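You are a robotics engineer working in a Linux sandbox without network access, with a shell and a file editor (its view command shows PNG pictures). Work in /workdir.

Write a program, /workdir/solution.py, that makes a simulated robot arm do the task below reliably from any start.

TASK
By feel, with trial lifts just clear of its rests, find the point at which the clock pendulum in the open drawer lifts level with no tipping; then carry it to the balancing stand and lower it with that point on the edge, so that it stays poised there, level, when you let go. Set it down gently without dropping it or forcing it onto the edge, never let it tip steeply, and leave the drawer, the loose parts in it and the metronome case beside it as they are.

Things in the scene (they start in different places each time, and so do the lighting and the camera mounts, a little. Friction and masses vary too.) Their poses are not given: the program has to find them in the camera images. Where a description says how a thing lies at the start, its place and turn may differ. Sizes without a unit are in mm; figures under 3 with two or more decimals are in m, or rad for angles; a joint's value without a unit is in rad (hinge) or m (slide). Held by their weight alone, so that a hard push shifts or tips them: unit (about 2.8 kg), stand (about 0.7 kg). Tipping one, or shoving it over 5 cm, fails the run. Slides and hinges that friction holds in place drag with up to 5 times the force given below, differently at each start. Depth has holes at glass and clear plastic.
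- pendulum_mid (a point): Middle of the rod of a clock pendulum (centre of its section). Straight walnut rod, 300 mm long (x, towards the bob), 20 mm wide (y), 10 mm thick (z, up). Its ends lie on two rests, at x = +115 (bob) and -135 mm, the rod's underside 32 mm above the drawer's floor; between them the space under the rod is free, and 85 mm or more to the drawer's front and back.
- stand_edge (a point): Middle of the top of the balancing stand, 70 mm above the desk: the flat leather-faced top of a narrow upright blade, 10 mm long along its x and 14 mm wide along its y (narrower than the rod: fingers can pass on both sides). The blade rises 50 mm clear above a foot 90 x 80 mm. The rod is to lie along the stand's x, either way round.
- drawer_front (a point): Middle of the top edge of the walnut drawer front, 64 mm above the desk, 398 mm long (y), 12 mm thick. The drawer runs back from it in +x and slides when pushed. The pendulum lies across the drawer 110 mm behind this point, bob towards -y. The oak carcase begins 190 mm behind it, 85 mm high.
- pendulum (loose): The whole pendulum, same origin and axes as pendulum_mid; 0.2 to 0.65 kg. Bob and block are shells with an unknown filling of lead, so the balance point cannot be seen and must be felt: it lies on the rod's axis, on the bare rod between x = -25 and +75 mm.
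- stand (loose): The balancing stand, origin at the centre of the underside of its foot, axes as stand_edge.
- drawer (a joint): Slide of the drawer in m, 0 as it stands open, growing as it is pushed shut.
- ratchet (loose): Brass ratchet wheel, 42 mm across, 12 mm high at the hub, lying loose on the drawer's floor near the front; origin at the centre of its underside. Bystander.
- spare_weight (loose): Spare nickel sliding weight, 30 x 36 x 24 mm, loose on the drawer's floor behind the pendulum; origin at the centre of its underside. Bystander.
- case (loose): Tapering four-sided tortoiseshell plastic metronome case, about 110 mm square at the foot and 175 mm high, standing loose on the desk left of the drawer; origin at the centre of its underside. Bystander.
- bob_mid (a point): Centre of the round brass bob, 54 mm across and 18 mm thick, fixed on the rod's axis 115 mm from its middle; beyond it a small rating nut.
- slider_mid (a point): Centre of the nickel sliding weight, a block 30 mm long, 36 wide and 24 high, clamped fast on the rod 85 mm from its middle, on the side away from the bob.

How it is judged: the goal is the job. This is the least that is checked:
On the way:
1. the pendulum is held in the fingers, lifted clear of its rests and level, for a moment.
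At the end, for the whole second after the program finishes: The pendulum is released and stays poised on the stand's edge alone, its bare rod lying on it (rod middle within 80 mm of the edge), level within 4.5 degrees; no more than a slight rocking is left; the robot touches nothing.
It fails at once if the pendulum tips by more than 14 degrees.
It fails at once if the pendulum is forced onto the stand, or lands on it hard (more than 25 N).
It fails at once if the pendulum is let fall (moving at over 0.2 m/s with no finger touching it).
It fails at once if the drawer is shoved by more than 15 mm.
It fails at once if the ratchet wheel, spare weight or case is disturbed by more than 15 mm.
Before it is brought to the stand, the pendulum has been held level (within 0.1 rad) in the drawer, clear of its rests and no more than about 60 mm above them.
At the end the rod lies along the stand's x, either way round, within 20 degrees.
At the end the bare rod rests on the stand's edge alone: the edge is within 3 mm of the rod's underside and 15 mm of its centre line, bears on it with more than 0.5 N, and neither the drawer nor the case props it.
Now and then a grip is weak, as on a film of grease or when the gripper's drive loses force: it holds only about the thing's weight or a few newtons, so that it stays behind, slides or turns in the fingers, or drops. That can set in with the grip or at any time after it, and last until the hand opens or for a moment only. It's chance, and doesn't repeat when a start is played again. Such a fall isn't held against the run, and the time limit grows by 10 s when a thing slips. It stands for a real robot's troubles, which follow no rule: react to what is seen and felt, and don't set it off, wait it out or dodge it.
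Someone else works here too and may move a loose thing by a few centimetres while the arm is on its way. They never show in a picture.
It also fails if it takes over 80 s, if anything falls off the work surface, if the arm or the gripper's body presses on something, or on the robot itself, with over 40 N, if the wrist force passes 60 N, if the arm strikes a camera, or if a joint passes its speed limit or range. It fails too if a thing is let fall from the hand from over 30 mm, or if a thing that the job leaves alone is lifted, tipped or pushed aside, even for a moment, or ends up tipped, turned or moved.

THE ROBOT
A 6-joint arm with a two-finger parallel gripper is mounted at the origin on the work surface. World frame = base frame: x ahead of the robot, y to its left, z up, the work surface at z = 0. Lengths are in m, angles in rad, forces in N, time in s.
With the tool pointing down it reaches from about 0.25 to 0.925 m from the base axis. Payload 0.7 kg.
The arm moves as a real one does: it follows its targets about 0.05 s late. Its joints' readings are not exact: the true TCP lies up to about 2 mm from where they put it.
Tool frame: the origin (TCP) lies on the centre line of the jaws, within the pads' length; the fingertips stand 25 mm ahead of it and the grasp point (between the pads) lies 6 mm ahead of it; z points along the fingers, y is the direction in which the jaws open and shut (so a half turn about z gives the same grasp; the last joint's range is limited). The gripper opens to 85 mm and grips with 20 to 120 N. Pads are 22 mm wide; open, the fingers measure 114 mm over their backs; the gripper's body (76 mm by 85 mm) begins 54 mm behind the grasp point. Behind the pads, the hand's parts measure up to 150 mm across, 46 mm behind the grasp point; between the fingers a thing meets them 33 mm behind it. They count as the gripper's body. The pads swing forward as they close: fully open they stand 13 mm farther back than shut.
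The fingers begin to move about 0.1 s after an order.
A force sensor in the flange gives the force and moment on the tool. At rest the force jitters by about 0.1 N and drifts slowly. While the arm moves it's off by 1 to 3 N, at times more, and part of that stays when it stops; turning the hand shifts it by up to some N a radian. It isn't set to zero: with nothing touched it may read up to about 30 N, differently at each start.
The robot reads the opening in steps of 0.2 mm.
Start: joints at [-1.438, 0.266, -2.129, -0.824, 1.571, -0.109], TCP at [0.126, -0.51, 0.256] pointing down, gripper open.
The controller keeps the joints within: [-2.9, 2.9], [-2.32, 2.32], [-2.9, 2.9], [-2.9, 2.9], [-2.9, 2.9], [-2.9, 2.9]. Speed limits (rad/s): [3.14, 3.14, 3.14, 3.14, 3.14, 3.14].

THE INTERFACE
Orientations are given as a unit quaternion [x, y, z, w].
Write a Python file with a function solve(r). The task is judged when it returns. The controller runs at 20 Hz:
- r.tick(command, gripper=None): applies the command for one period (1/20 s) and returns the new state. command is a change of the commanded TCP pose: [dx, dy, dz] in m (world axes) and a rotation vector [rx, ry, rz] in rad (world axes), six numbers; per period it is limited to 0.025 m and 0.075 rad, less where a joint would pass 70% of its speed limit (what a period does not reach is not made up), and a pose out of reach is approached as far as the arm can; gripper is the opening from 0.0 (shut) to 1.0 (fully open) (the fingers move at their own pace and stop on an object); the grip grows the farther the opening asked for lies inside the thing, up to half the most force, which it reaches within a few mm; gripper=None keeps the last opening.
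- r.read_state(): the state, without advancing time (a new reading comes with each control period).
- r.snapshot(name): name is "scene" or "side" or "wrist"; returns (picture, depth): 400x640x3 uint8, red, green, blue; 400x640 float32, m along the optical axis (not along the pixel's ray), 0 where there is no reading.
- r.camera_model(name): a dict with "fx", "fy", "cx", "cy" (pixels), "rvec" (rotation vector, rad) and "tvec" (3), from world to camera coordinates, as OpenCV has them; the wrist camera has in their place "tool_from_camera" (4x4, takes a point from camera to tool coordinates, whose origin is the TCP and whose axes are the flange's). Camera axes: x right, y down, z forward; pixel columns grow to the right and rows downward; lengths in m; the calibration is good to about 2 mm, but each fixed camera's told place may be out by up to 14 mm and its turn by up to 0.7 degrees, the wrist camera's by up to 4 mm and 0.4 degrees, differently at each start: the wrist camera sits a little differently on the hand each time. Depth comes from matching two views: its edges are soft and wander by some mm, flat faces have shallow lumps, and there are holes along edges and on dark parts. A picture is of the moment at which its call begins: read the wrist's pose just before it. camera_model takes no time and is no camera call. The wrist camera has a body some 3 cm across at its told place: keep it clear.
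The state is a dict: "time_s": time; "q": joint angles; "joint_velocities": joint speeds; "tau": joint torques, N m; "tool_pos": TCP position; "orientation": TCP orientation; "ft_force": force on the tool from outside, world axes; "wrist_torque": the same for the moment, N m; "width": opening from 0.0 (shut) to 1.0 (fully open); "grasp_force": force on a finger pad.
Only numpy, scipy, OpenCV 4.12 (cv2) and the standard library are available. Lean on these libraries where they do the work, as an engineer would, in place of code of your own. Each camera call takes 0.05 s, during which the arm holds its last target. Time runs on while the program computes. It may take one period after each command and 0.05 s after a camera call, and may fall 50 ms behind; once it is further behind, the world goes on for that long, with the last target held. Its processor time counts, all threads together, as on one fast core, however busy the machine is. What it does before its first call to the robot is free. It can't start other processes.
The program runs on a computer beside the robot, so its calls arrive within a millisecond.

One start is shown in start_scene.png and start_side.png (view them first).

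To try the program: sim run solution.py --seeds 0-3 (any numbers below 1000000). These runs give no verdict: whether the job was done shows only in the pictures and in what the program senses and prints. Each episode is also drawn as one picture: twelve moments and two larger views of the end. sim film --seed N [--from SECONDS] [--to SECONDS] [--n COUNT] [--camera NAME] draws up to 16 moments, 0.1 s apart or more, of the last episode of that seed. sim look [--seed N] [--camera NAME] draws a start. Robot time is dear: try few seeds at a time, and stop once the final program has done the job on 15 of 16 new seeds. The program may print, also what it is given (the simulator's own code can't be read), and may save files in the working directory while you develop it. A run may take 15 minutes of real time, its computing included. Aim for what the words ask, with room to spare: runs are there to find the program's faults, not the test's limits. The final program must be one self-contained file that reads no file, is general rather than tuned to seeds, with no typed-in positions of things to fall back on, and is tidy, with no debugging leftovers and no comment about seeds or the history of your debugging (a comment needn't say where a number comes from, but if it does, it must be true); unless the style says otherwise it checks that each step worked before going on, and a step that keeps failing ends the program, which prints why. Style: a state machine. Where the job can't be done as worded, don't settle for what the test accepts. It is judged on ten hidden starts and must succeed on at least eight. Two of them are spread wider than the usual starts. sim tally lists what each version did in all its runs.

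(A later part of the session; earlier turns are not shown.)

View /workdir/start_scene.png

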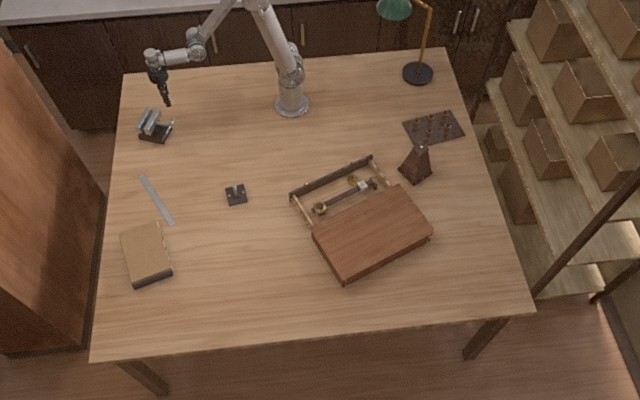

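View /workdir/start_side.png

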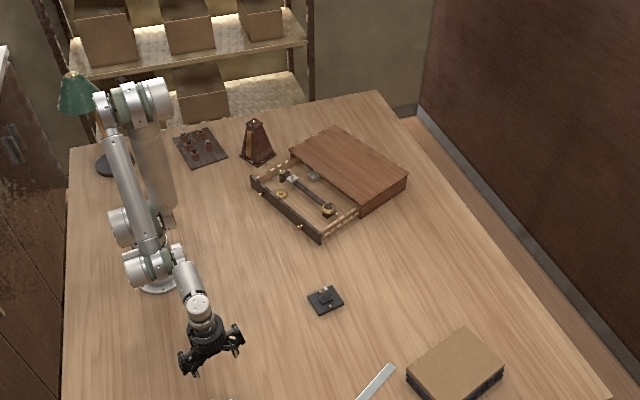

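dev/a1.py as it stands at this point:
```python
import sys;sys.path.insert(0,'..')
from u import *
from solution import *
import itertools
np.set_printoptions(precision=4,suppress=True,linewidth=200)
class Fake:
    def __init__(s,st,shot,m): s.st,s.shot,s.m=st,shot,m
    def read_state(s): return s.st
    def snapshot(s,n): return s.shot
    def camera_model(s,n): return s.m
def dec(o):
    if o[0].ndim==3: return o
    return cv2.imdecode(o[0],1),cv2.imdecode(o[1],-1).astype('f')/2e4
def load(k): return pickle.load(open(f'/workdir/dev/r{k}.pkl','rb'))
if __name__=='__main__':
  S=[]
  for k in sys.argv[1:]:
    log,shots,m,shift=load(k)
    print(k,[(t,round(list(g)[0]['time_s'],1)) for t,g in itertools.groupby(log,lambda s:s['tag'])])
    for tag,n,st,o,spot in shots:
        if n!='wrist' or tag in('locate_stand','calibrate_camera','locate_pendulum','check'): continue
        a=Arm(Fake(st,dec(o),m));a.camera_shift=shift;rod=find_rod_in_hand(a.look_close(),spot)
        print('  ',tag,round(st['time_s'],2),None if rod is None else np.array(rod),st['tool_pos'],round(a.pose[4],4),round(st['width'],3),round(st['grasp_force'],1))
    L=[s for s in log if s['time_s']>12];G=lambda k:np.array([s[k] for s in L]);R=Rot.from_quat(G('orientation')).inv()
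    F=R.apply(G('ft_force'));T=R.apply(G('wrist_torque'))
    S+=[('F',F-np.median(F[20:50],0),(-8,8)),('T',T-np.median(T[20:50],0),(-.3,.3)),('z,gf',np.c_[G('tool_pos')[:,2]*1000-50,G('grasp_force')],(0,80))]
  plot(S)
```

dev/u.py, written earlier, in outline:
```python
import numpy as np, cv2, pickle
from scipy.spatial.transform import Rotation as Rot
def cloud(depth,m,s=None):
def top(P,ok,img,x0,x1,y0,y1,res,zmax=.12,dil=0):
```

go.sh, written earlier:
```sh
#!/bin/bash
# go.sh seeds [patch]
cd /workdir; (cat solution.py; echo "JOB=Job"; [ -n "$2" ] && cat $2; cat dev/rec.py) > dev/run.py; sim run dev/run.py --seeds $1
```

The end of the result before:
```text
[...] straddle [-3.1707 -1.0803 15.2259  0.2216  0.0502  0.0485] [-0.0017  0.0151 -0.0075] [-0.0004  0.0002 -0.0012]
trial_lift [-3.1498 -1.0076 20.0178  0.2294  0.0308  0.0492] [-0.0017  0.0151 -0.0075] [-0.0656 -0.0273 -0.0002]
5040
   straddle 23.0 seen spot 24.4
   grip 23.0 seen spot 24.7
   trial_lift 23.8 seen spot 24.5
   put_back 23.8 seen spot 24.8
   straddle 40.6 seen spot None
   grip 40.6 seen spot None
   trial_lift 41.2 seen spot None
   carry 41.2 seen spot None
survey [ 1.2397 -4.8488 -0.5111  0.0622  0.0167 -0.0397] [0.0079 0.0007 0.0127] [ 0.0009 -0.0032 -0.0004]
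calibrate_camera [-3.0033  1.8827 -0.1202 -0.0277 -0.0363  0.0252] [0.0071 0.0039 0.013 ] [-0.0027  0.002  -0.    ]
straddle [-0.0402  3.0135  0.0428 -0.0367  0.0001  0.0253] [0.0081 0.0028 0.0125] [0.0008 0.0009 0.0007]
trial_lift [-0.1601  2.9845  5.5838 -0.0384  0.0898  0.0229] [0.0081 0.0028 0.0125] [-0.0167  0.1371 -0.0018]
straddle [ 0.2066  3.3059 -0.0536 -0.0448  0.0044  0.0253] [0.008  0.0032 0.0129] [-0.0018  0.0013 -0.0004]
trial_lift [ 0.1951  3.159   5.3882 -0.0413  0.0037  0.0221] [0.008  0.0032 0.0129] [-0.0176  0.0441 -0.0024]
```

```bash
cd /workdir/dev; cat > a3.py <<'E'
from a1 import *
for k in sys.argv[1:]:
    log,shots,m,shift=load(k);print(k);ims=[]
    for tag,n,st,o,spot in shots:
        if tag not in('straddle','grip','trial_lift','put_back','carry'): continue
        a=Arm(Fake(st,dec(o),m));a.camera_shift=shift;p=a.look_close(1);rod=find_rod_in_hand(p,spot)
        w=p[:,2]-(rod.depth-.005-np.tan(rod.pitch)*p[:,0]);q=p[(abs(p[:,1])<.008)&(p[:,0]>.03)&(abs(w+.007)<.0015)]
        print('  ',tag,round(spot*1e3,1),'seen spot',round(np.percentile(q[:,0],1)*1e3-70,1) if len(q)>20 else None)
E
python3 a3.py 319
cat > a4.py <<'E'
from a1 import *
for j,xs in ((1,[25,7.7,4,4,4]),(0,[25,34.9,35.6,35.6,35.6]),(2,[25,26.2,35.5,35.5,35.5])):
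  shots,log,m,mid,yaw=pickle.load(open(f'l{j}.pkl','rb'))
  for tag,st,o in shots[1:]:
    a=Arm(Fake(st,o,m));p=a.look_close(1);rod=find_rod_in_hand(p,.0)
    w=p[:,2]-(rod.depth-.005-np.tan(rod.pitch)*p[:,0]);q=p[(abs(p[:,1])<.008)&(p[:,0]>.03)&(abs(w+.007)<.0015)]
    print(j,tag,round(-(st['tool_pos'][:2]-mid)@[np.cos(yaw),np.sin(yaw)]*1e3,1),round(np.percentile(q[:,0],1)*1e3-70,1) if len(q)>20 else None)
E
python3 a4.py
```

```text
319
   straddle 23.0 seen spot 23.6
   grip 23.0 seen spot 24.2
   trial_lift 23.8 seen spot 24.1
   put_back 23.8 seen spot 24.2
   straddle 7.5 seen spot 8.9
   grip 7.5 seen spot 9.1
   trial_lift 7.5 seen spot 8.9
   carry 7.5 seen spot 8.9
1 g 25.3 24.2
1 up 25.4 24.3
1 g 7.6 7.1
1 up 7.7 7.1
1 g 4.1 4.3
1 up 4.1 4.3
1 g 4.1 4.3
1 up 4.1 4.3
1 g 4.1 4.5
1 up 4.1 4.3
0 g 25.3 25.7
0 up 25.3 25.6
0 g 35.6 None
0 up 35.0 None
0 g 35.9 None
0 up 35.9 None
0 g 35.8 None
0 up 36.0 None
0 g 35.9 None
0 up 35.9 None
2 g 25.3 25.4
2 up 25.2 24.8
2 g 26.5 26.7
2 up 26.4 26.5
2 g 36.2 None
2 up 35.7 None
2 g 35.7 None
2 up 35.8 None
2 g 35.7 None
2 up 35.7 None
```

```bash
cd /workdir; cat > dev/p_margin.py <<'E'
class JOB(Job):
    def withdraw(self):
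        arm=self.arm;base=arm.target.copy();ex=turn(base[3]).apply([1,0,0]);now=0
        for sign in (1,-1):
            for off in (3.5,4.5,5.5,6.5,7.5):
                if arm.state['time_s']>75: return None
                arm.wait(.3,SHUT);self.rod=self.see_rod()
                g=base.copy();g[:3]+=ex*sign*off*1e-3;g[4]=-self.rod.pitch
                arm.glide(arm.target+UP*.004,speed=.03)
                g[2]=.075+self.rod.depth;g[:3]-=orientation(*g[3:]).apply([0,0,self.rod.depth])*[1,1,0]
                arm.glide(g+UP*.003,speed=.03,spin=.4);arm.wait(.15);f=arm.state['ft_force'][2]
                arm.creep_down(g[2]-.004,.006,lambda:arm.state['ft_force'][2]>f+2.2)
                tr=[];o=self.see_rod
                def sr():
                    r=o();tr.append(round(r.pitch-self.rod.pitch,3) if r else None);return r
                self.see_rod=sr;nx=Job.let_go(self);del self.see_rod
                if nx==self.catch:
                    arm.wait(.3,SHUT);print('offset',sign*off,'TIPS',*tr[3:],'caught at',self.see_rod());break
                print('offset',sign*off,'stays',*tr[3:])
        return None
E
dev/go.sh 2-2 dev/p_margin.py; dev/go.sh 4-5 dev/p_margin.py
```

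```text
seed 2: ran (50.48 s, 0.18 s of it while the program computed)
  peaks (forces smoothed over 0.04 s; joint_speed as a share of its limit): {'wrist_N': 8.42, 'joint_speed': 0.42}; upsets: ['stand was moved 19 mm at 3.5 s']
  printed:
      9.1 s  stand at [ 0.58  -0.336], wrist camera corrected by [ 2.8 -1.8 -1.4] mm
     11.7 s  pendulum at [0.53  0.087 0.051], sloping -0.2 deg
     18.2 s  the rod slipped in the fingers, turning -0.0 deg
     25.4 s  trial at 22.7 mm: 4.4 N, balance point at 6.2 mm
     35.2 s  trial at 6.4 mm: 4.6 N, balance point at 5.3 mm
    offset 3.5 TIPS -0.003 -0.002 -0.015 -0.043 caught at RodInHand(side=np.float64(-0.0003525306058141907), depth=np.float64(0.004853576328889255), pitch=np.float64(-0.10850431516706038))
    offset -3.5 TIPS caught at RodInHand(side=np.float64(-0.00038000853752379916), depth=np.float64(0.008949500435724855), pitch=np.float64(-0.15200994267960363))
    log 237
seed 2 drawn, picture: /workdir/pics/film_21_2.png
1 run
seed 4: ran (56.85 s, 0.3 s of it while the program computed)
  peaks (forces smoothed over 0.04 s; joint_speed as a share of its limit): {'wrist_N': 7.2, 'joint_speed': 0.42}
  printed:
      9.5 s  stand at [ 0.591 -0.169], wrist camera corrected by [-0.7 -1.2 -2.6] mm
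     11.3 s  pendulum at [0.614 0.105 0.052], sloping -0.1 deg
     17.7 s  trial at 23.9 mm: 4.3 N, balance point at 31.4 mm
     27.5 s  trial at 32.3 mm: 4.6 N, balance point at 31.4 mm
    offset 3.5 TIPS -0.002 -0.0 -0.029 caught at RodInHand(side=np.float64(-0.0007456450159669375), depth=np.float64(0.006421395641085104), pitch=np.float64(-0.15103476984968459))
    offset -3.5 stays 0.002 -0.0 -0.001 0.002 0.001 -0.002 0.001 0.0 -0.002 0.002 -0.001
    offset -4.5 stays -0.001 -0.001 0.004 0.005 0.002 0.005 0.006 0.003 0.003 0.007 0.004
    offset -5.5 stays 0.002 0.002 0.004 0.004 0.0 0.003 0.007 0.003 0.003 0.006 0.005
    offset -6.5 stays 0.001 -0.001 0.007 0.013 0.009 0.003 0.006 0.013 0.012 0.006 0.005
    offset -7.5 stays 0.0 -0.002 0.008 0.013 0.007 -0.002 0.007 0.013 0.009 0.0 0.004
    log 13021
seed 5: ran (35.33 s, 0.23 s of it while the program computed)
  peaks (forces smoothed over 0.04 s; joint_speed as a share of its limit): {'wrist_N': 8.71, 'joint_speed': 0.42}
  printed:
      8.6 s  stand at [ 0.474 -0.363], wrist camera corrected by [-2.8 -2.4 -1.6] mm
     11.7 s  pendulum at [0.518 0.179 0.051], sloping -0.2 deg
     18.2 s  trial at 23.6 mm: 5.1 N, balance point at 24.3 mm
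    offset 3.5 TIPS -0.002 0.001 -0.014 -0.044 caught at RodInHand(side=np.float64(-0.000657525676181497), depth=np.float64(0.006109674850075447), pitch=np.float64(-0.10418016755087842))
    offset -3.5 TIPS -0.0 -0.001 0.013 0.03 caught at RodInHand(side=np.float64(-0.0006761188369786694), depth=np.float64(0.006201299711584017), pitch=np.float64(-0.06693216958915381))
    log 2292
seed 4 drawn, picture: /workdir/pics/film_23_4.png
seed 5 drawn, picture: /workdir/pics/film_23_5.png
2 run
```

```bash
cd /workdir/dev; cat > a5.py <<'E'
from a1 import *
for k in sys.argv[1:]:
    log,shots,m,shift=load(k);print(k);last=-9;edge=None
    for tag,n,st,o,spot in shots:
        if n!='wrist': continue
        a=Arm(Fake(st,dec(o),m));a.camera_shift=shift
        if tag=='calibrate_camera': e0=find_stand(a.look(),st['tool_pos']);print('  cal',e0.edge,e0.yaw)
        if tag=='sight_edge':
            P=a.look();S=find_stand(P,st['tool_pos']);ex=turn(S.yaw).apply([1,0,0]);ey=turn(S.yaw).apply([0,1,0])
            q=P-S.edge;f=q[(abs(q[:,2]+.058)<.002)&(abs(q@ey)<.035)&(abs(q@ex)<.06)];b=q[(abs(q[:,2])<.0015)&(np.linalg.norm(q,axis=1)<.02)]
            print('  sight',S.edge,S.yaw,'foot',np.percentile(f@ex,[.3,99.7]),'blade',np.percentile(b@ex,[1,99]),np.percentile(b@ey,[1,99]))
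        if tag not in('let_go','withdraw'): continue
        new=st['time_s']-last>.3;last=st['time_s']
        if not new: continue
        p=a.look_close(1);rod=find_rod_in_hand(p,spot)
        if rod is None: continue
        w=p[:,2]-(rod.depth-.005-np.tan(rod.pitch)*p[:,0]);q=p[(abs(p[:,1])<.008)&(p[:,0]>.03)&(abs(w+.007)<.0015)]
        Q=a.rotation.apply(q)+st['tool_pos']-S.edge
        P=a.look()-S.edge;f=P[(abs(P[:,2]+.058)<.002)&(abs(P@ey)<.035)&(abs(P@ex)<.06)]
        g=a.rotation.apply([0,0,rod.depth])+st['tool_pos']-S.edge
        print('  ',round(st['time_s'],1),'grip pt vs edge',round(g@ex*1e3,1),round(g@ey*1e3,1),'foot front',round(np.percentile(f@ex,99.7)*1e3,1),'slider->edge spot',round(np.percentile(Q@ex,1)*1e3-70,1) if len(q)>20 else None,'pitch',round(a.pose[4],3),round(rod.pitch,3),round(st['grasp_force']))
E
python3 a5.py 237 13021 2292
```

```text
237
  cal [ 0.58   -0.3357  0.0703] 0.14835298641951802
  cal [ 0.5799 -0.3359  0.0702] 0.13962634015954636
  cal [ 0.5799 -0.3356  0.07  ] 0.14835298641951802
  sight [ 0.5799 -0.3355  0.0703] 0.14835298641951802 foot [-0.0437  0.0435] blade [-0.0047  0.0044] [-0.0064  0.0062]
   43.4 grip pt vs edge -0.7 -0.1 foot front 43.8 slider->edge spot 6.6 pitch 0.003 -0.001 60
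   45.1 grip pt vs edge -1.2 -0.5 foot front 43.7 slider->edge spot 6.3 pitch 0.003 -0.001 60
   46.4 grip pt vs edge 2.8 -0.6 foot front 43.9 slider->edge spot 10.3 pitch 0.002 -0.003 60
   47.4 grip pt vs edge 2.7 -0.6 foot front 43.7 slider->edge spot 11.4 pitch 0.001 -0.108 60
   47.7 grip pt vs edge 2.7 -0.6 foot front 43.9 slider->edge spot 11.4 pitch 0.001 -0.11 60
   48.8 grip pt vs edge -2.5 0.4 foot front 43.5 slider->edge spot 4.9 pitch 0.113 -0.153 59
   49.1 grip pt vs edge -3.0 -0.7 foot front 43.4 slider->edge spot 4.5 pitch 0.114 -0.151 60
13021
  cal [ 0.5916 -0.1687  0.0703] 0.061086523819801536
  cal [ 0.5914 -0.1688  0.0702] 0.06981317007977318
  cal [ 0.5915 -0.1686  0.07  ] 0.06981317007977318
  sight [ 0.5918 -0.1688  0.0703] 0.06981317007977318 foot [-0.0434  0.0427] blade [-0.0048  0.0044] [-0.0061  0.0064]
   35.5 grip pt vs edge -0.4 -0.1 foot front 43.7 slider->edge spot None pitch 0.004 -0.002 60
   37.2 grip pt vs edge -1.0 -0.5 foot front 43.9 slider->edge spot None pitch 0.002 -0.013 60
   38.6 grip pt vs edge 2.7 -1.4 foot front 43.7 slider->edge spot None pitch 0.014 -0.015 60
   39.4 grip pt vs edge 3.2 -0.5 foot front 43.8 slider->edge spot 36.5 pitch 0.015 -0.151 60
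   39.8 grip pt vs edge 3.2 -0.5 foot front 43.8 slider->edge spot 36.5 pitch 0.015 -0.154 60
   41.5 grip pt vs edge -4.2 -0.2 foot front 43.2 slider->edge spot 28.3 pitch 0.156 -0.154 59
   43.2 grip pt vs edge -4.1 -0.2 foot front 43.1 slider->edge spot 28.5 pitch 0.157 -0.153 60
   44.7 grip pt vs edge -5.4 -0.2 foot front 43.2 slider->edge spot 27.1 pitch 0.156 -0.154 60
   46.3 grip pt vs edge -5.6 -0.3 foot front 43.3 slider->edge spot 27.3 pitch 0.153 -0.148 60
   47.8 grip pt vs edge -5.9 -0.6 foot front 43.1 slider->edge spot 27.1 pitch 0.151 -0.147 60
   49.5 grip pt vs edge -6.4 0.1 foot front 43.1 slider->edge spot None pitch 0.148 -0.141 60
   51.0 grip pt vs edge -7.1 -0.0 foot front 43.4 slider->edge spot None pitch 0.144 -0.143 59
   52.6 grip pt vs edge -7.9 0.2 foot front 43.2 slider->edge spot None pitch 0.14 -0.125 60
   54.1 grip pt vs edge -7.8 -0.2 foot front 43.2 slider->edge spot None pitch 0.127 -0.128 59
2292
  cal [ 0.4743 -0.3635  0.0704] -0.09599310885968812
  cal [ 0.4741 -0.3636  0.0704] -0.08726646259971647
  cal [ 0.4742 -0.3633  0.07  ] -0.09599310885968812
  sight [ 0.4741 -0.3635  0.0704] -0.07853981633974483 foot [-0.0431  0.0435] blade [-0.0043  0.0045] [-0.0061  0.006 ]
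   27.0 grip pt vs edge 1.1 -0.4 foot front 44.3 slider->edge spot 24.3 pitch 0.003 -0.003 60
   28.6 grip pt vs edge 0.9 -0.4 foot front 44.2 slider->edge spot 24.3 pitch 0.003 -0.0 60
   30.1 grip pt vs edge 4.9 -0.8 foot front 44.5 slider->edge spot 28.3 pitch 0.002 -0.001 59
   31.1 grip pt vs edge 4.8 -0.8 foot front 44.3 slider->edge spot 29.4 pitch 0.001 -0.104 60
   31.4 grip pt vs edge 4.8 -0.8 foot front 44.2 slider->edge spot 29.5 pitch 0.001 -0.105 60
   33.0 grip pt vs edge -2.5 -0.4 foot front 44.0 slider->edge spot 21.4 pitch 0.106 -0.105 59
   34.0 grip pt vs edge -2.4 -0.5 foot front 44.1 slider->edge spot 20.9 pitch 0.106 -0.067 60
```

```bash
cd /workdir/dev; cat > a6.py <<'E'
from a1 import *
for k in sys.argv[1:]:
    log,shots,m,shift=load(k);print(k)
    sc=Scale()
    for t,g in itertools.groupby(log,lambda s:s['tag']):
        g=list(g)
        if t in('straddle','trial_lift','survey','calibrate_camera'):
            g=g[-20:] if t in('straddle','trial_lift') else g[-3:];R=Rot.from_quat([s['orientation'] for s in g]).inv()
            x=np.array([R.apply([s['ft_force'] for s in g]).mean(0),R.apply([s['wrist_torque'] for s in g]).mean(0)])
            if t!='trial_lift': sc.add_empty(x,len(g)*.05);continue
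            F,T=x-sc.empty[-1][0];dn=R[-1].apply([0,0,-1]);W=F@dn;G=W*dn;M=T-np.cross(sc.error_point(),F-G)
            print('  F',F,'T',T,'x,y mm',round((.156*G[0]-M[1])/G[2]*1e3,1),round((.156*G[1]+M[0])/G[2]*1e3,1),'down',dn)
    for tag,n,st,o,spot in shots:
        if tag in('calibrate_camera','straddle','trial_lift','sight_edge','locate_pendulum'):
            a=Arm(Fake(st,dec(o),m));a.camera_shift=shift;P=a.look();z0=.014 if tag in('straddle','trial_lift','locate_pendulum') else 0
            q=P[abs(P[:,2]-z0)<.004]-st['tool_pos'];q=turn(-a.pose[3]).apply(q)
            for i in range(3):
                A=np.c_[q[:,:2],np.ones(len(q))];c=np.linalg.lstsq(A,q[:,2],rcond=None)[0];q=q[abs(A@c-q[:,2])<.001]
            print('   ',tag,'plane slope',c[:2],round(c[2]+st['tool_pos'][2],4))
E
python3 a6.py 237 13021 2292 5572 319 5040
```

```text
237
  F [-0.2412  0.4969  2.1428] T [-0.0812  0.0396  0.0192] x,y mm -18.3 -39.6 down [-0.0043  0.0001  1.    ]
  F [ 0.2734 -0.1173  4.4122] T [-0.0013 -0.0778 -0.0016] x,y mm 16.5 -0.0 down [-0.0038  0.0004  1.    ]
  F [-0.0581 -0.1367  4.6512] T [ 0.0002 -0.0083 -0.0006] x,y mm 1.2 0.4 down [-0.004   0.0006  1.    ]
    calibrate_camera plane slope [ 0.0003 -0.0006] -0.0
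    calibrate_camera plane slope [ 0.0023 -0.0037] -0.0
    calibrate_camera plane slope [-0.0001 -0.0054] -0.0001
    locate_pendulum plane slope [ 0.0021 -0.0037] 0.0135
    straddle plane slope [ 0.0024 -0.0041] 0.0142
    trial_lift plane slope [ 0.0023 -0.0041] 0.0142
    straddle plane slope [ 0.0023 -0.0042] 0.0142
    trial_lift plane slope [ 0.0025 -0.004 ] 0.0142
    straddle plane slope [ 0.0024 -0.004 ] 0.0142
    trial_lift plane slope [ 0.0026 -0.0037] 0.0142
    sight_edge plane slope [ 0.0022 -0.0039] 0.0
13021
  F [-0.2308 -0.1862  4.311 ] T [0.0075 0.0251 0.    ] x,y mm -7.6 0.5 down [-0.001   0.0009  1.    ]
  F [-0.3149 -0.1261  4.6188] T [ 0.0085 -0.0143  0.0038] x,y mm 0.9 1.1 down [-0.001   0.0005  1.    ]
    calibrate_camera plane slope [-0.0021  0.0042] 0.0004
    calibrate_camera plane slope [0.0003 0.0015] 0.0003
    calibrate_camera plane slope [-0.0021 -0.0006] 0.0003
    locate_pendulum plane slope [-0.      0.0005] 0.0147
    straddle plane slope [-0.0001  0.    ] 0.0139
    trial_lift plane slope [-0.      0.0002] 0.014
    straddle plane slope [-0.0002  0.    ] 0.0139
    trial_lift plane slope [-0.0001  0.0002] 0.014
    sight_edge plane slope [0.0004 0.0023] 0.0004
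2292
  F [-0.1673  0.0365  5.1186] T [-0.0061 -0.008  -0.0037] x,y mm -0.7 -0.7 down [-0.0032  0.0008  1.    ]
    calibrate_camera plane slope [0.0004 0.0019] 0.0002
    calibrate_camera plane slope [ 0.0029 -0.0011] 0.0003
    calibrate_camera plane slope [ 0.     -0.0028] 0.0002
    locate_pendulum plane slope [ 0.002  -0.0019] 0.0144
    straddle plane slope [ 0.0018 -0.0023] 0.0139
    trial_lift plane slope [ 0.0019 -0.0021] 0.014
    sight_edge plane slope [ 0.003 -0.001] 0.0003
5572
  F [0.2314 0.0416 4.8421] T [-0.0087  0.0679  0.0019] x,y mm -12.7 -1.5 down [-0.0027 -0.0001  1.    ]
  F [0.1214 0.1326 4.3483] T [-0.0041  0.015  -0.0004] x,y mm -2.8 0.1 down [-0.0027 -0.0002  1.    ]
    calibrate_camera plane slope [-0.0012  0.0082] -0.0001
    calibrate_camera plane slope [0.001  0.0055] -0.0001
    calibrate_camera plane slope [-0.0015  0.0035] -0.0001
    locate_pendulum plane slope [0.0004 0.0045] 0.0139
    straddle plane slope [0.0003 0.0039] 0.0136
    trial_lift plane slope [0.0003 0.0039] 0.0137
    straddle plane slope [0.0002 0.0039] 0.0136
    trial_lift plane slope [0.0002 0.0039] 0.0137
    sight_edge plane slope [0.0003 0.0042] -0.0001
319
  F [-0.496   0.013   4.6966] T [ 0.005  -0.0762  0.0051] x,y mm 16.2 1.2 down [-0.0048  0.0007  1.    ]
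  F [0.0209 0.0727 4.7919] T [ 0.0078 -0.0193  0.0006] x,y mm 3.2 1.6 down [-0.0048  0.0006  1.    ]
    calibrate_camera plane slope [ 0.0002 -0.0006] -0.0001
    calibrate_camera plane slope [ 0.0023 -0.0037] -0.0001
    calibrate_camera plane slope [-0.0002 -0.0054] -0.0002
    locate_pendulum plane slope [ 0.0022 -0.0037] 0.0134
    straddle plane slope [ 0.0024 -0.0042] 0.0141
    trial_lift plane slope [ 0.0024 -0.004 ] 0.0141
    straddle plane slope [ 0.0022 -0.004 ] 0.0141
    trial_lift plane slope [ 0.0024 -0.0038] 0.0141
    sight_edge plane slope [ 0.0021 -0.0038] -0.0001
5040
  F [-0.1199 -0.029   5.541 ] T [-0.0017  0.0898 -0.0024] x,y mm -16.8 -0.3 down [-0.0025  0.0002  1.    ]
  F [-0.0116 -0.1469  5.4418] T [ 0.0035 -0.0007 -0.0032] x,y mm -0.2 0.3 down [-0.0023 -0.0002  1.    ]
    calibrate_camera plane slope [-0.0018  0.0058] -0.0004
    calibrate_camera plane slope [0.0004 0.003 ] -0.0004
    calibrate_camera plane slope [-0.0021  0.0011] -0.0004
    locate_pendulum plane slope [-0.0001  0.0027] 0.0129
    straddle plane slope [0.0001 0.0018] 0.0139
    trial_lift plane slope [0.0002 0.002 ] 0.0138
    straddle plane slope [0.0001 0.0017] 0.0139
    trial_lift plane slope [0.0002 0.002 ] 0.0138
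    sight_edge plane slope [0.0004 0.0041] -0.0004
```

```bash
cd /workdir; cat > dev/p_margin.py <<'E'
class JOB(Job):
    def watch(self,label):
        arm=self.arm;tr=[]
        for o in np.linspace(.2,LOOSE,6): arm.step(arm.target,o)
        for i in range(14):
            r=self.see_rod();tr.append(r.pitch+arm.pose[4])
            if abs(tr[-1])>.05: break
        g=arm.rotation.apply([self.spot-self.balance,0,r.depth])+arm.pose[:3]-self.stand.edge
        g=turn(-arm.target[3]).apply(g)
        print(label,'cm at',(g[:2]*1e3).round(1),'mean %.4f'%np.mean(tr),(np.array(tr)*1e3).round().astype(int))
        return abs(tr[-1])>.05
    def let_go(self):
        arm=self.arm;base=arm.target.copy();ex=turn(base[3]).apply([1,0,0]);now=0
        tip=self.watch(0)
        for sign in (-1,1):
            for off in ((1.5,3,4,5,6,7,8) if sign<0 else (0,1.5,3,4,5,6)):
                if arm.state['time_s']>76: return None
                arm.wait(.3,SHUT);self.rod=self.see_rod()
                g=base.copy();g[:3]+=ex*sign*off*1e-3;g[4]=-self.rod.pitch
                arm.glide(arm.target+UP*.004,speed=.03)
                g[2]=.075+self.rod.depth;g[:3]-=orientation(*g[3:]).apply([0,0,self.rod.depth])*[1,1,0]
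                arm.glide(g+UP*.003,speed=.03,spin=.3);arm.wait(.1);f=arm.state['ft_force'][2]
                arm.creep_down(g[2]-.004,.008,lambda:arm.state['ft_force'][2]>f+2.2)
                if self.watch(sign*off): break
        arm.wait(.3,SHUT)
        return None
E
dev/go.sh 4-5 dev/p_margin.py
```

```text
seed 4: ran (58.34 s, 0.29 s of it while the program computed)
  peaks (forces smoothed over 0.04 s; joint_speed as a share of its limit): {'wrist_N': 7.72, 'joint_speed': 0.42}
  printed:
      9.5 s  stand at [ 0.591 -0.169], wrist camera corrected by [-0.8 -1.3 -2.6] mm
     11.3 s  pendulum at [0.614 0.105 0.052], sloping -0.1 deg
     17.7 s  trial at 23.8 mm: 4.3 N, balance point at 31.3 mm
     27.5 s  trial at 32.2 mm: 4.6 N, balance point at 31.9 mm
    0 cm at [ 0.2 -0.6] mean -0.0108 [ -3  -8 -14 -18 -18 -19 -14  -9  -2   0  -4 -10 -16 -17]
    -1.5 cm at [-1.6 -0.5] mean -0.0082 [  1  -8 -14 -16 -15  -9  -2   4   3  -5 -12 -16 -15 -11]
    -3 cm at [-2.9 -0.2] mean -0.0040 [  2  -5 -10 -11  -7  -1   4   3  -3 -10 -11  -7  -3   3]
    -4 cm at [-4.3 -0.5] mean -0.0015 [ 3 -3 -6 -7 -3  2  3 -1 -4 -6 -4  0  4  2]
    -5 cm at [-5.1 -0.1] mean -0.0043 [  1  -4  -9 -10  -8  -3   2   2  -3  -8 -11  -8  -3   2]
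    -6 cm at [-6.5 -0.1] mean -0.0023 [ 2 -2 -6 -8 -5 -1  2  1 -3 -7 -5 -3  0  2]
    -7 cm at [-7.2 -0.2] mean -0.0083 [  3  -4 -12 -16 -17 -15  -7   1   5   1  -9 -14 -16 -15]
    -8 cm at [-8.4 -0.2] mean -0.0040 [  2  -3  -8 -10  -8  -3   2   3  -2  -8 -10  -8  -4   2]
    0 cm at [ 0.4 -0.5] mean -0.0442 [-12 -38 -82]
    log 12578
seed 5: ran (49.62 s, 0.32 s of it while the program computed)
  peaks (forces smoothed over 0.04 s; joint_speed as a share of its limit): {'wrist_N': 8.74, 'joint_speed': 0.42}
  printed:
      8.6 s  stand at [ 0.474 -0.363], wrist camera corrected by [-2.7 -2.5 -1.6] mm
     11.6 s  pendulum at [0.518 0.179 0.051], sloping -0.2 deg
     18.1 s  trial at 23.9 mm: 5.0 N, balance point at 24.8 mm
    0 cm at [ 0.1 -0.6] mean 0.0024 [3 2 1 3 3 3 2 2 2 4 3 3 3 1]
    -1.5 cm at [-1.5 -0.4] mean 0.0054 [5 5 8 7 5 3 4 6 7 7 6 4 3 4]
    -3 cm at [-3.1 -0.4] mean 0.0086 [ 6  9 11 12 12 10  5  4  4  7 10 11 10  9]
    -4 cm at [-3.3 -0.6] mean 0.0088 [ 6  9 10 12 11  9  7  6  5  8  9 12 11  9]
    -5 cm at [-4.9 -0.2] mean 0.0117 [ 7 10 15 17 18 17 15 10  8  5  6 10 12 15]
    -6 cm at [-5.4 -0.7] mean 0.0143 [ 6 12 16 21 24 25 23 19 15 10  5  5  7 12]
    -7 cm at [-6.2 -0.6] mean 0.0219 [ 7 13 20 26 30 33 34 33 30 27 23 16 10  5]
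    -8 cm at [-7.1 -0.9] mean 0.0300 [ 9 16 24 35 44 52]
    0 cm at [ 1.3 -0.6] mean -0.0334 [ -3 -14 -31 -49 -71]
    log 2327
seed 4 drawn, picture: /workdir/pics/film_25_4.png
seed 5 drawn, picture: /workdir/pics/film_25_5.png
2 run
```

```bash
cd /workdir/dev; python3 a5.py 12578 2327 | grep -v cal; cat > a7.py <<'E'
from a1 import *
log,shots,m,shift=load(sys.argv[1])
L=[s for s in log if s['time_s']>float(sys.argv[2])];G=lambda k:np.array([s[k] for s in L]);R=Rot.from_quat(G('orientation')).inv()
F=R.apply(G('ft_force'));T=R.apply(G('wrist_torque'));t=G('time_s')
plot([('F',F-F[0],(-8,8)),('T',T-T[0],(-.3,.3)),('z',np.c_[G('tool_pos')[:,2],G('cmd')[:,2]],(.075,.09)),('x',np.c_[G('tool_pos')[:,0],G('cmd')[:,0]]),('gf',G('grasp_force'))],t=t)
ims=[];last=0
for tag,n,st,o,spot in shots:
    if tag=='let_go':
        if st['time_s']-last>.3 and st['grasp_force']<1: ims.append(dec(o)[0][:330,220:540,::-1])
        last=st['time_s']
ims+=[ims[0]*0]*10
cv2.imwrite('o2.png',np.vstack([np.hstack(ims[:5]),np.hstack(ims[5:10])]))
E
python3 a7.py 12578 34
```

View /workdir/dev/o.png

View /workdir/dev/o2.png

```text
12578
  sight [ 0.5915 -0.1687  0.0703] 0.06981317007977318 foot [-0.0436  0.0428] blade [-0.0047  0.0041] [-0.0064  0.0066]
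   35.7 grip pt vs edge -0.1 -0.3 foot front 43.7 slider->edge spot None pitch 0.004 -0.007 0
   36.7 grip pt vs edge -0.1 -0.6 foot front 43.8 slider->edge spot None pitch 0.005 -0.013 61
   38.3 grip pt vs edge -1.2 -0.7 foot front 43.9 slider->edge spot None pitch 0.017 -0.017 0
   39.3 grip pt vs edge -1.8 -0.3 foot front 43.8 slider->edge spot None pitch 0.014 -0.013 60
   40.9 grip pt vs edge -2.5 -0.4 foot front 43.9 slider->edge spot None pitch 0.019 -0.017 0
   41.9 grip pt vs edge -3.2 -0.2 foot front 43.8 slider->edge spot None pitch 0.015 -0.023 60
   43.5 grip pt vs edge -3.9 -0.6 foot front 43.9 slider->edge spot None pitch 0.027 -0.025 0
   44.5 grip pt vs edge -4.6 -0.2 foot front 43.8 slider->edge spot None pitch 0.023 -0.024 60
   46.1 grip pt vs edge -4.5 -0.3 foot front 43.7 slider->edge spot None pitch 0.028 -0.026 0
   47.1 grip pt vs edge -5.4 0.1 foot front 43.6 slider->edge spot None pitch 0.024 -0.03 59
   48.7 grip pt vs edge -6.0 -0.1 foot front 43.8 slider->edge spot None pitch 0.034 -0.032 0
   49.7 grip pt vs edge -6.5 0.2 foot front 43.8 slider->edge spot None pitch 0.03 -0.036 59
   51.3 grip pt vs edge -6.5 -0.3 foot front 43.7 slider->edge spot None pitch 0.039 -0.035 0
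   52.3 grip pt vs edge -7.4 0.2 foot front 43.6 slider->edge spot None pitch 0.035 -0.029 59
   53.9 grip pt vs edge -8.1 -0.0 foot front 43.5 slider->edge spot None pitch 0.032 -0.029 0
   54.9 grip pt vs edge -8.7 0.1 foot front 43.6 slider->edge spot None pitch 0.029 -0.035 59
   56.5 grip pt vs edge -0.0 -0.4 foot front 43.9 slider->edge spot None pitch 0.037 -0.049 0
2327
  sight [ 0.4744 -0.3635  0.0702] -0.08726646259971647 foot [-0.0432  0.0436] blade [-0.0046  0.0047] [-0.0064  0.0067]
   27.1 grip pt vs edge 1.0 -0.6 foot front 44.0 slider->edge spot 24.4 pitch 0.003 -0.001 0
   28.1 grip pt vs edge 1.1 -0.7 foot front 44.1 slider->edge spot 24.4 pitch 0.003 -0.001 60
   29.6 grip pt vs edge -0.2 -0.8 foot front 44.1 slider->edge spot 23.2 pitch 0.002 0.002 0
   30.6 grip pt vs edge -0.6 -0.5 foot front 44.1 slider->edge spot 23.3 pitch -0.001 0.007 60
   32.2 grip pt vs edge -1.6 -0.9 foot front 44.0 slider->edge spot 22.5 pitch -0.005 0.01 0
   33.2 grip pt vs edge -2.2 -0.5 foot front 44.0 slider->edge spot 22.6 pitch -0.009 0.017 60
   34.8 grip pt vs edge -2.2 -1.5 foot front 44.2 slider->edge spot 22.8 pitch -0.012 0.017 0
   35.8 grip pt vs edge -2.4 -0.7 foot front 44.1 slider->edge spot 22.8 pitch -0.015 0.023 60
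   37.4 grip pt vs edge -3.1 -0.9 foot front 43.9 slider->edge spot 22.2 pitch -0.019 0.025 0
   38.4 grip pt vs edge -4.0 -0.4 foot front 44.0 slider->edge spot 21.7 pitch -0.023 0.037 59
   40.0 grip pt vs edge -4.2 -0.9 foot front 44.1 slider->edge spot 21.7 pitch -0.033 0.039 0
   41.0 grip pt vs edge -4.5 -0.7 foot front 43.9 slider->edge spot 21.3 pitch -0.035 0.06 59
   42.6 grip pt vs edge -4.9 -0.9 foot front 44.0 slider->edge spot 21.4 pitch -0.056 0.063 0
   43.6 grip pt vs edge -5.3 -0.6 foot front 44.0 slider->edge spot 21.1 pitch -0.059 0.078 59
   45.2 grip pt vs edge -6.0 -1.1 foot front 44.1 slider->edge spot 20.6 pitch -0.074 0.083 0
   45.8 grip pt vs edge -6.2 -1.0 foot front 44.3 slider->edge spot 19.4 pitch -0.076 0.156 59
   47.6 grip pt vs edge 2.2 -0.8 foot front 44.2 slider->edge spot 28.8 pitch -0.152 0.149 0
```

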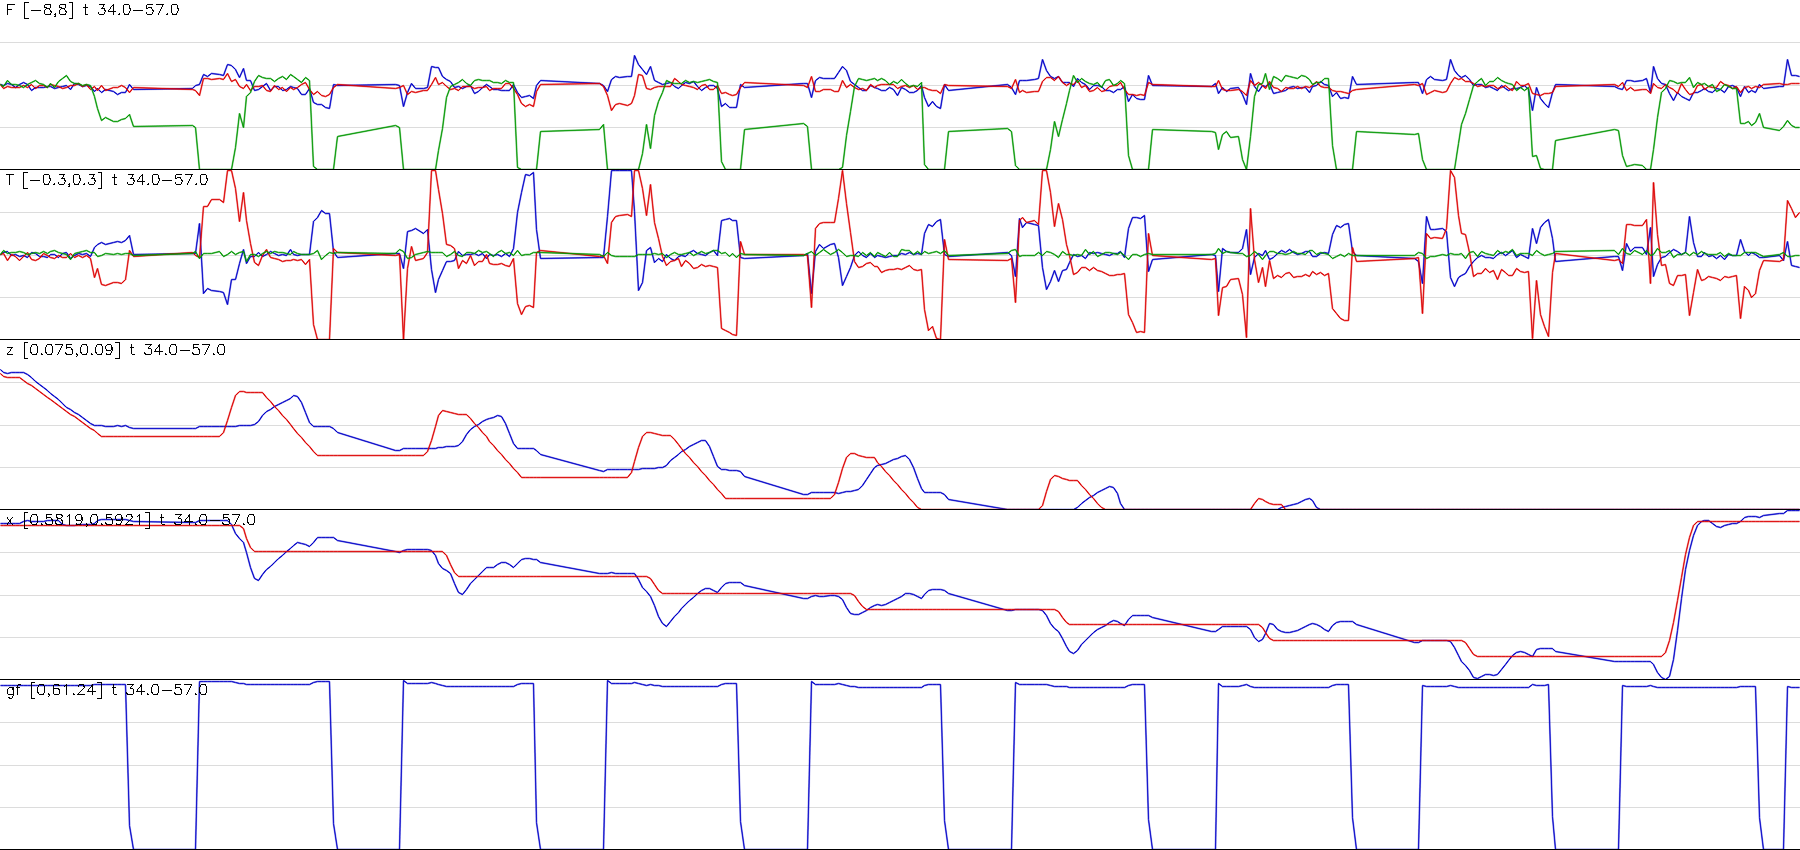

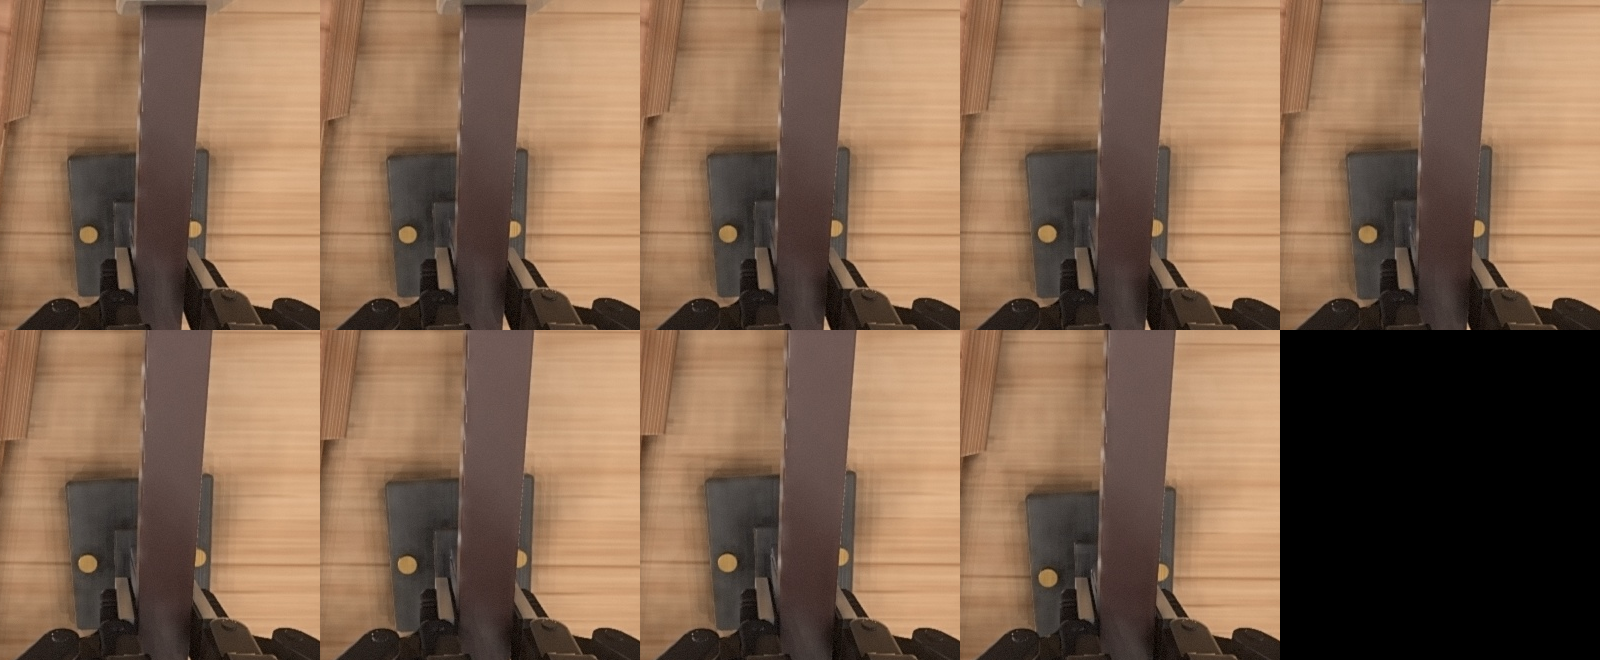

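```bash
cd /workdir/dev; cat > v9.py <<'E'
from u import *
import itertools
np.set_printoptions(precision=4,suppress=True,linewidth=200)
for f,r in(('n0',[-.0096,.0073,.03]),('n1',[.008,.003,.0125])):
    log=pickle.load(open(f+'.pkl','rb'))[1]
    R=Rot.from_quat([s['orientation'] for s in log]).inv()
    F=R.apply([s['ft_force'] for s in log]);T=R.apply([s['wrist_torque'] for s in log])
    M=T-np.cross(r,F*[1,1,0]);X=np.c_[M[:,:2],F[:,2]]
    idx=[(k,[i for i,_ in g]) for k,g in itertools.groupby(enumerate(log),lambda s:s[1]['tag'])]
    up=[g for k,g in idx if k=='up'];ba=[g for k,g in idx if k=='base']
    U=np.array([X[g].mean(0) for g in up]);B=np.array([X[g].mean(0) for g in ba])
    print(f,'up',U.std(0),'base',B.std(0),'up-base',(U-B).reshape(3,4,3).mean(1))
    C=np.array([X[up[i][0]:up[i+1][0]].mean(0) for i in range(11)]);print(' cycles',C.std(0))
    mv=[g for k,g in idx if k=='move'][1:];V=np.array([X[mv[2*i]+mv[2*i+1]].mean(0) for i in range(12)]);print(' moves only',V.std(0),[len(g) for g in mv[::8]],V[:4].std(0),V[8:].std(0))
E
python3 v9.py
```

```text
n0 up [0.0016 0.0024 0.1967] base [0.0023 0.0016 0.2017] up-base [[0.0031 0.0054 0.6224]
 [0.002  0.0047 0.4879]
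 [0.0035 0.0066 0.6985]]
 cycles [0.001  0.0015 0.1417]
 moves only [0.0015 0.0022 0.1271] [16, 23, 8] [0.0007 0.0019 0.0564] [0.0017 0.0022 0.1043]
n1 up [0.0016 0.0017 0.1809] base [0.001  0.0015 0.1473] up-base [[ 0.0027 -0.0053  0.8657]
 [-0.0014 -0.0035  0.4978]
 [-0.0021 -0.0055  0.7847]]
 cycles [0.0006 0.0013 0.0987]
 moves only [0.0011 0.0017 0.1432] [16, 23, 8] [0.0003 0.0017 0.1268] [0.0007 0.0013 0.0746]
```

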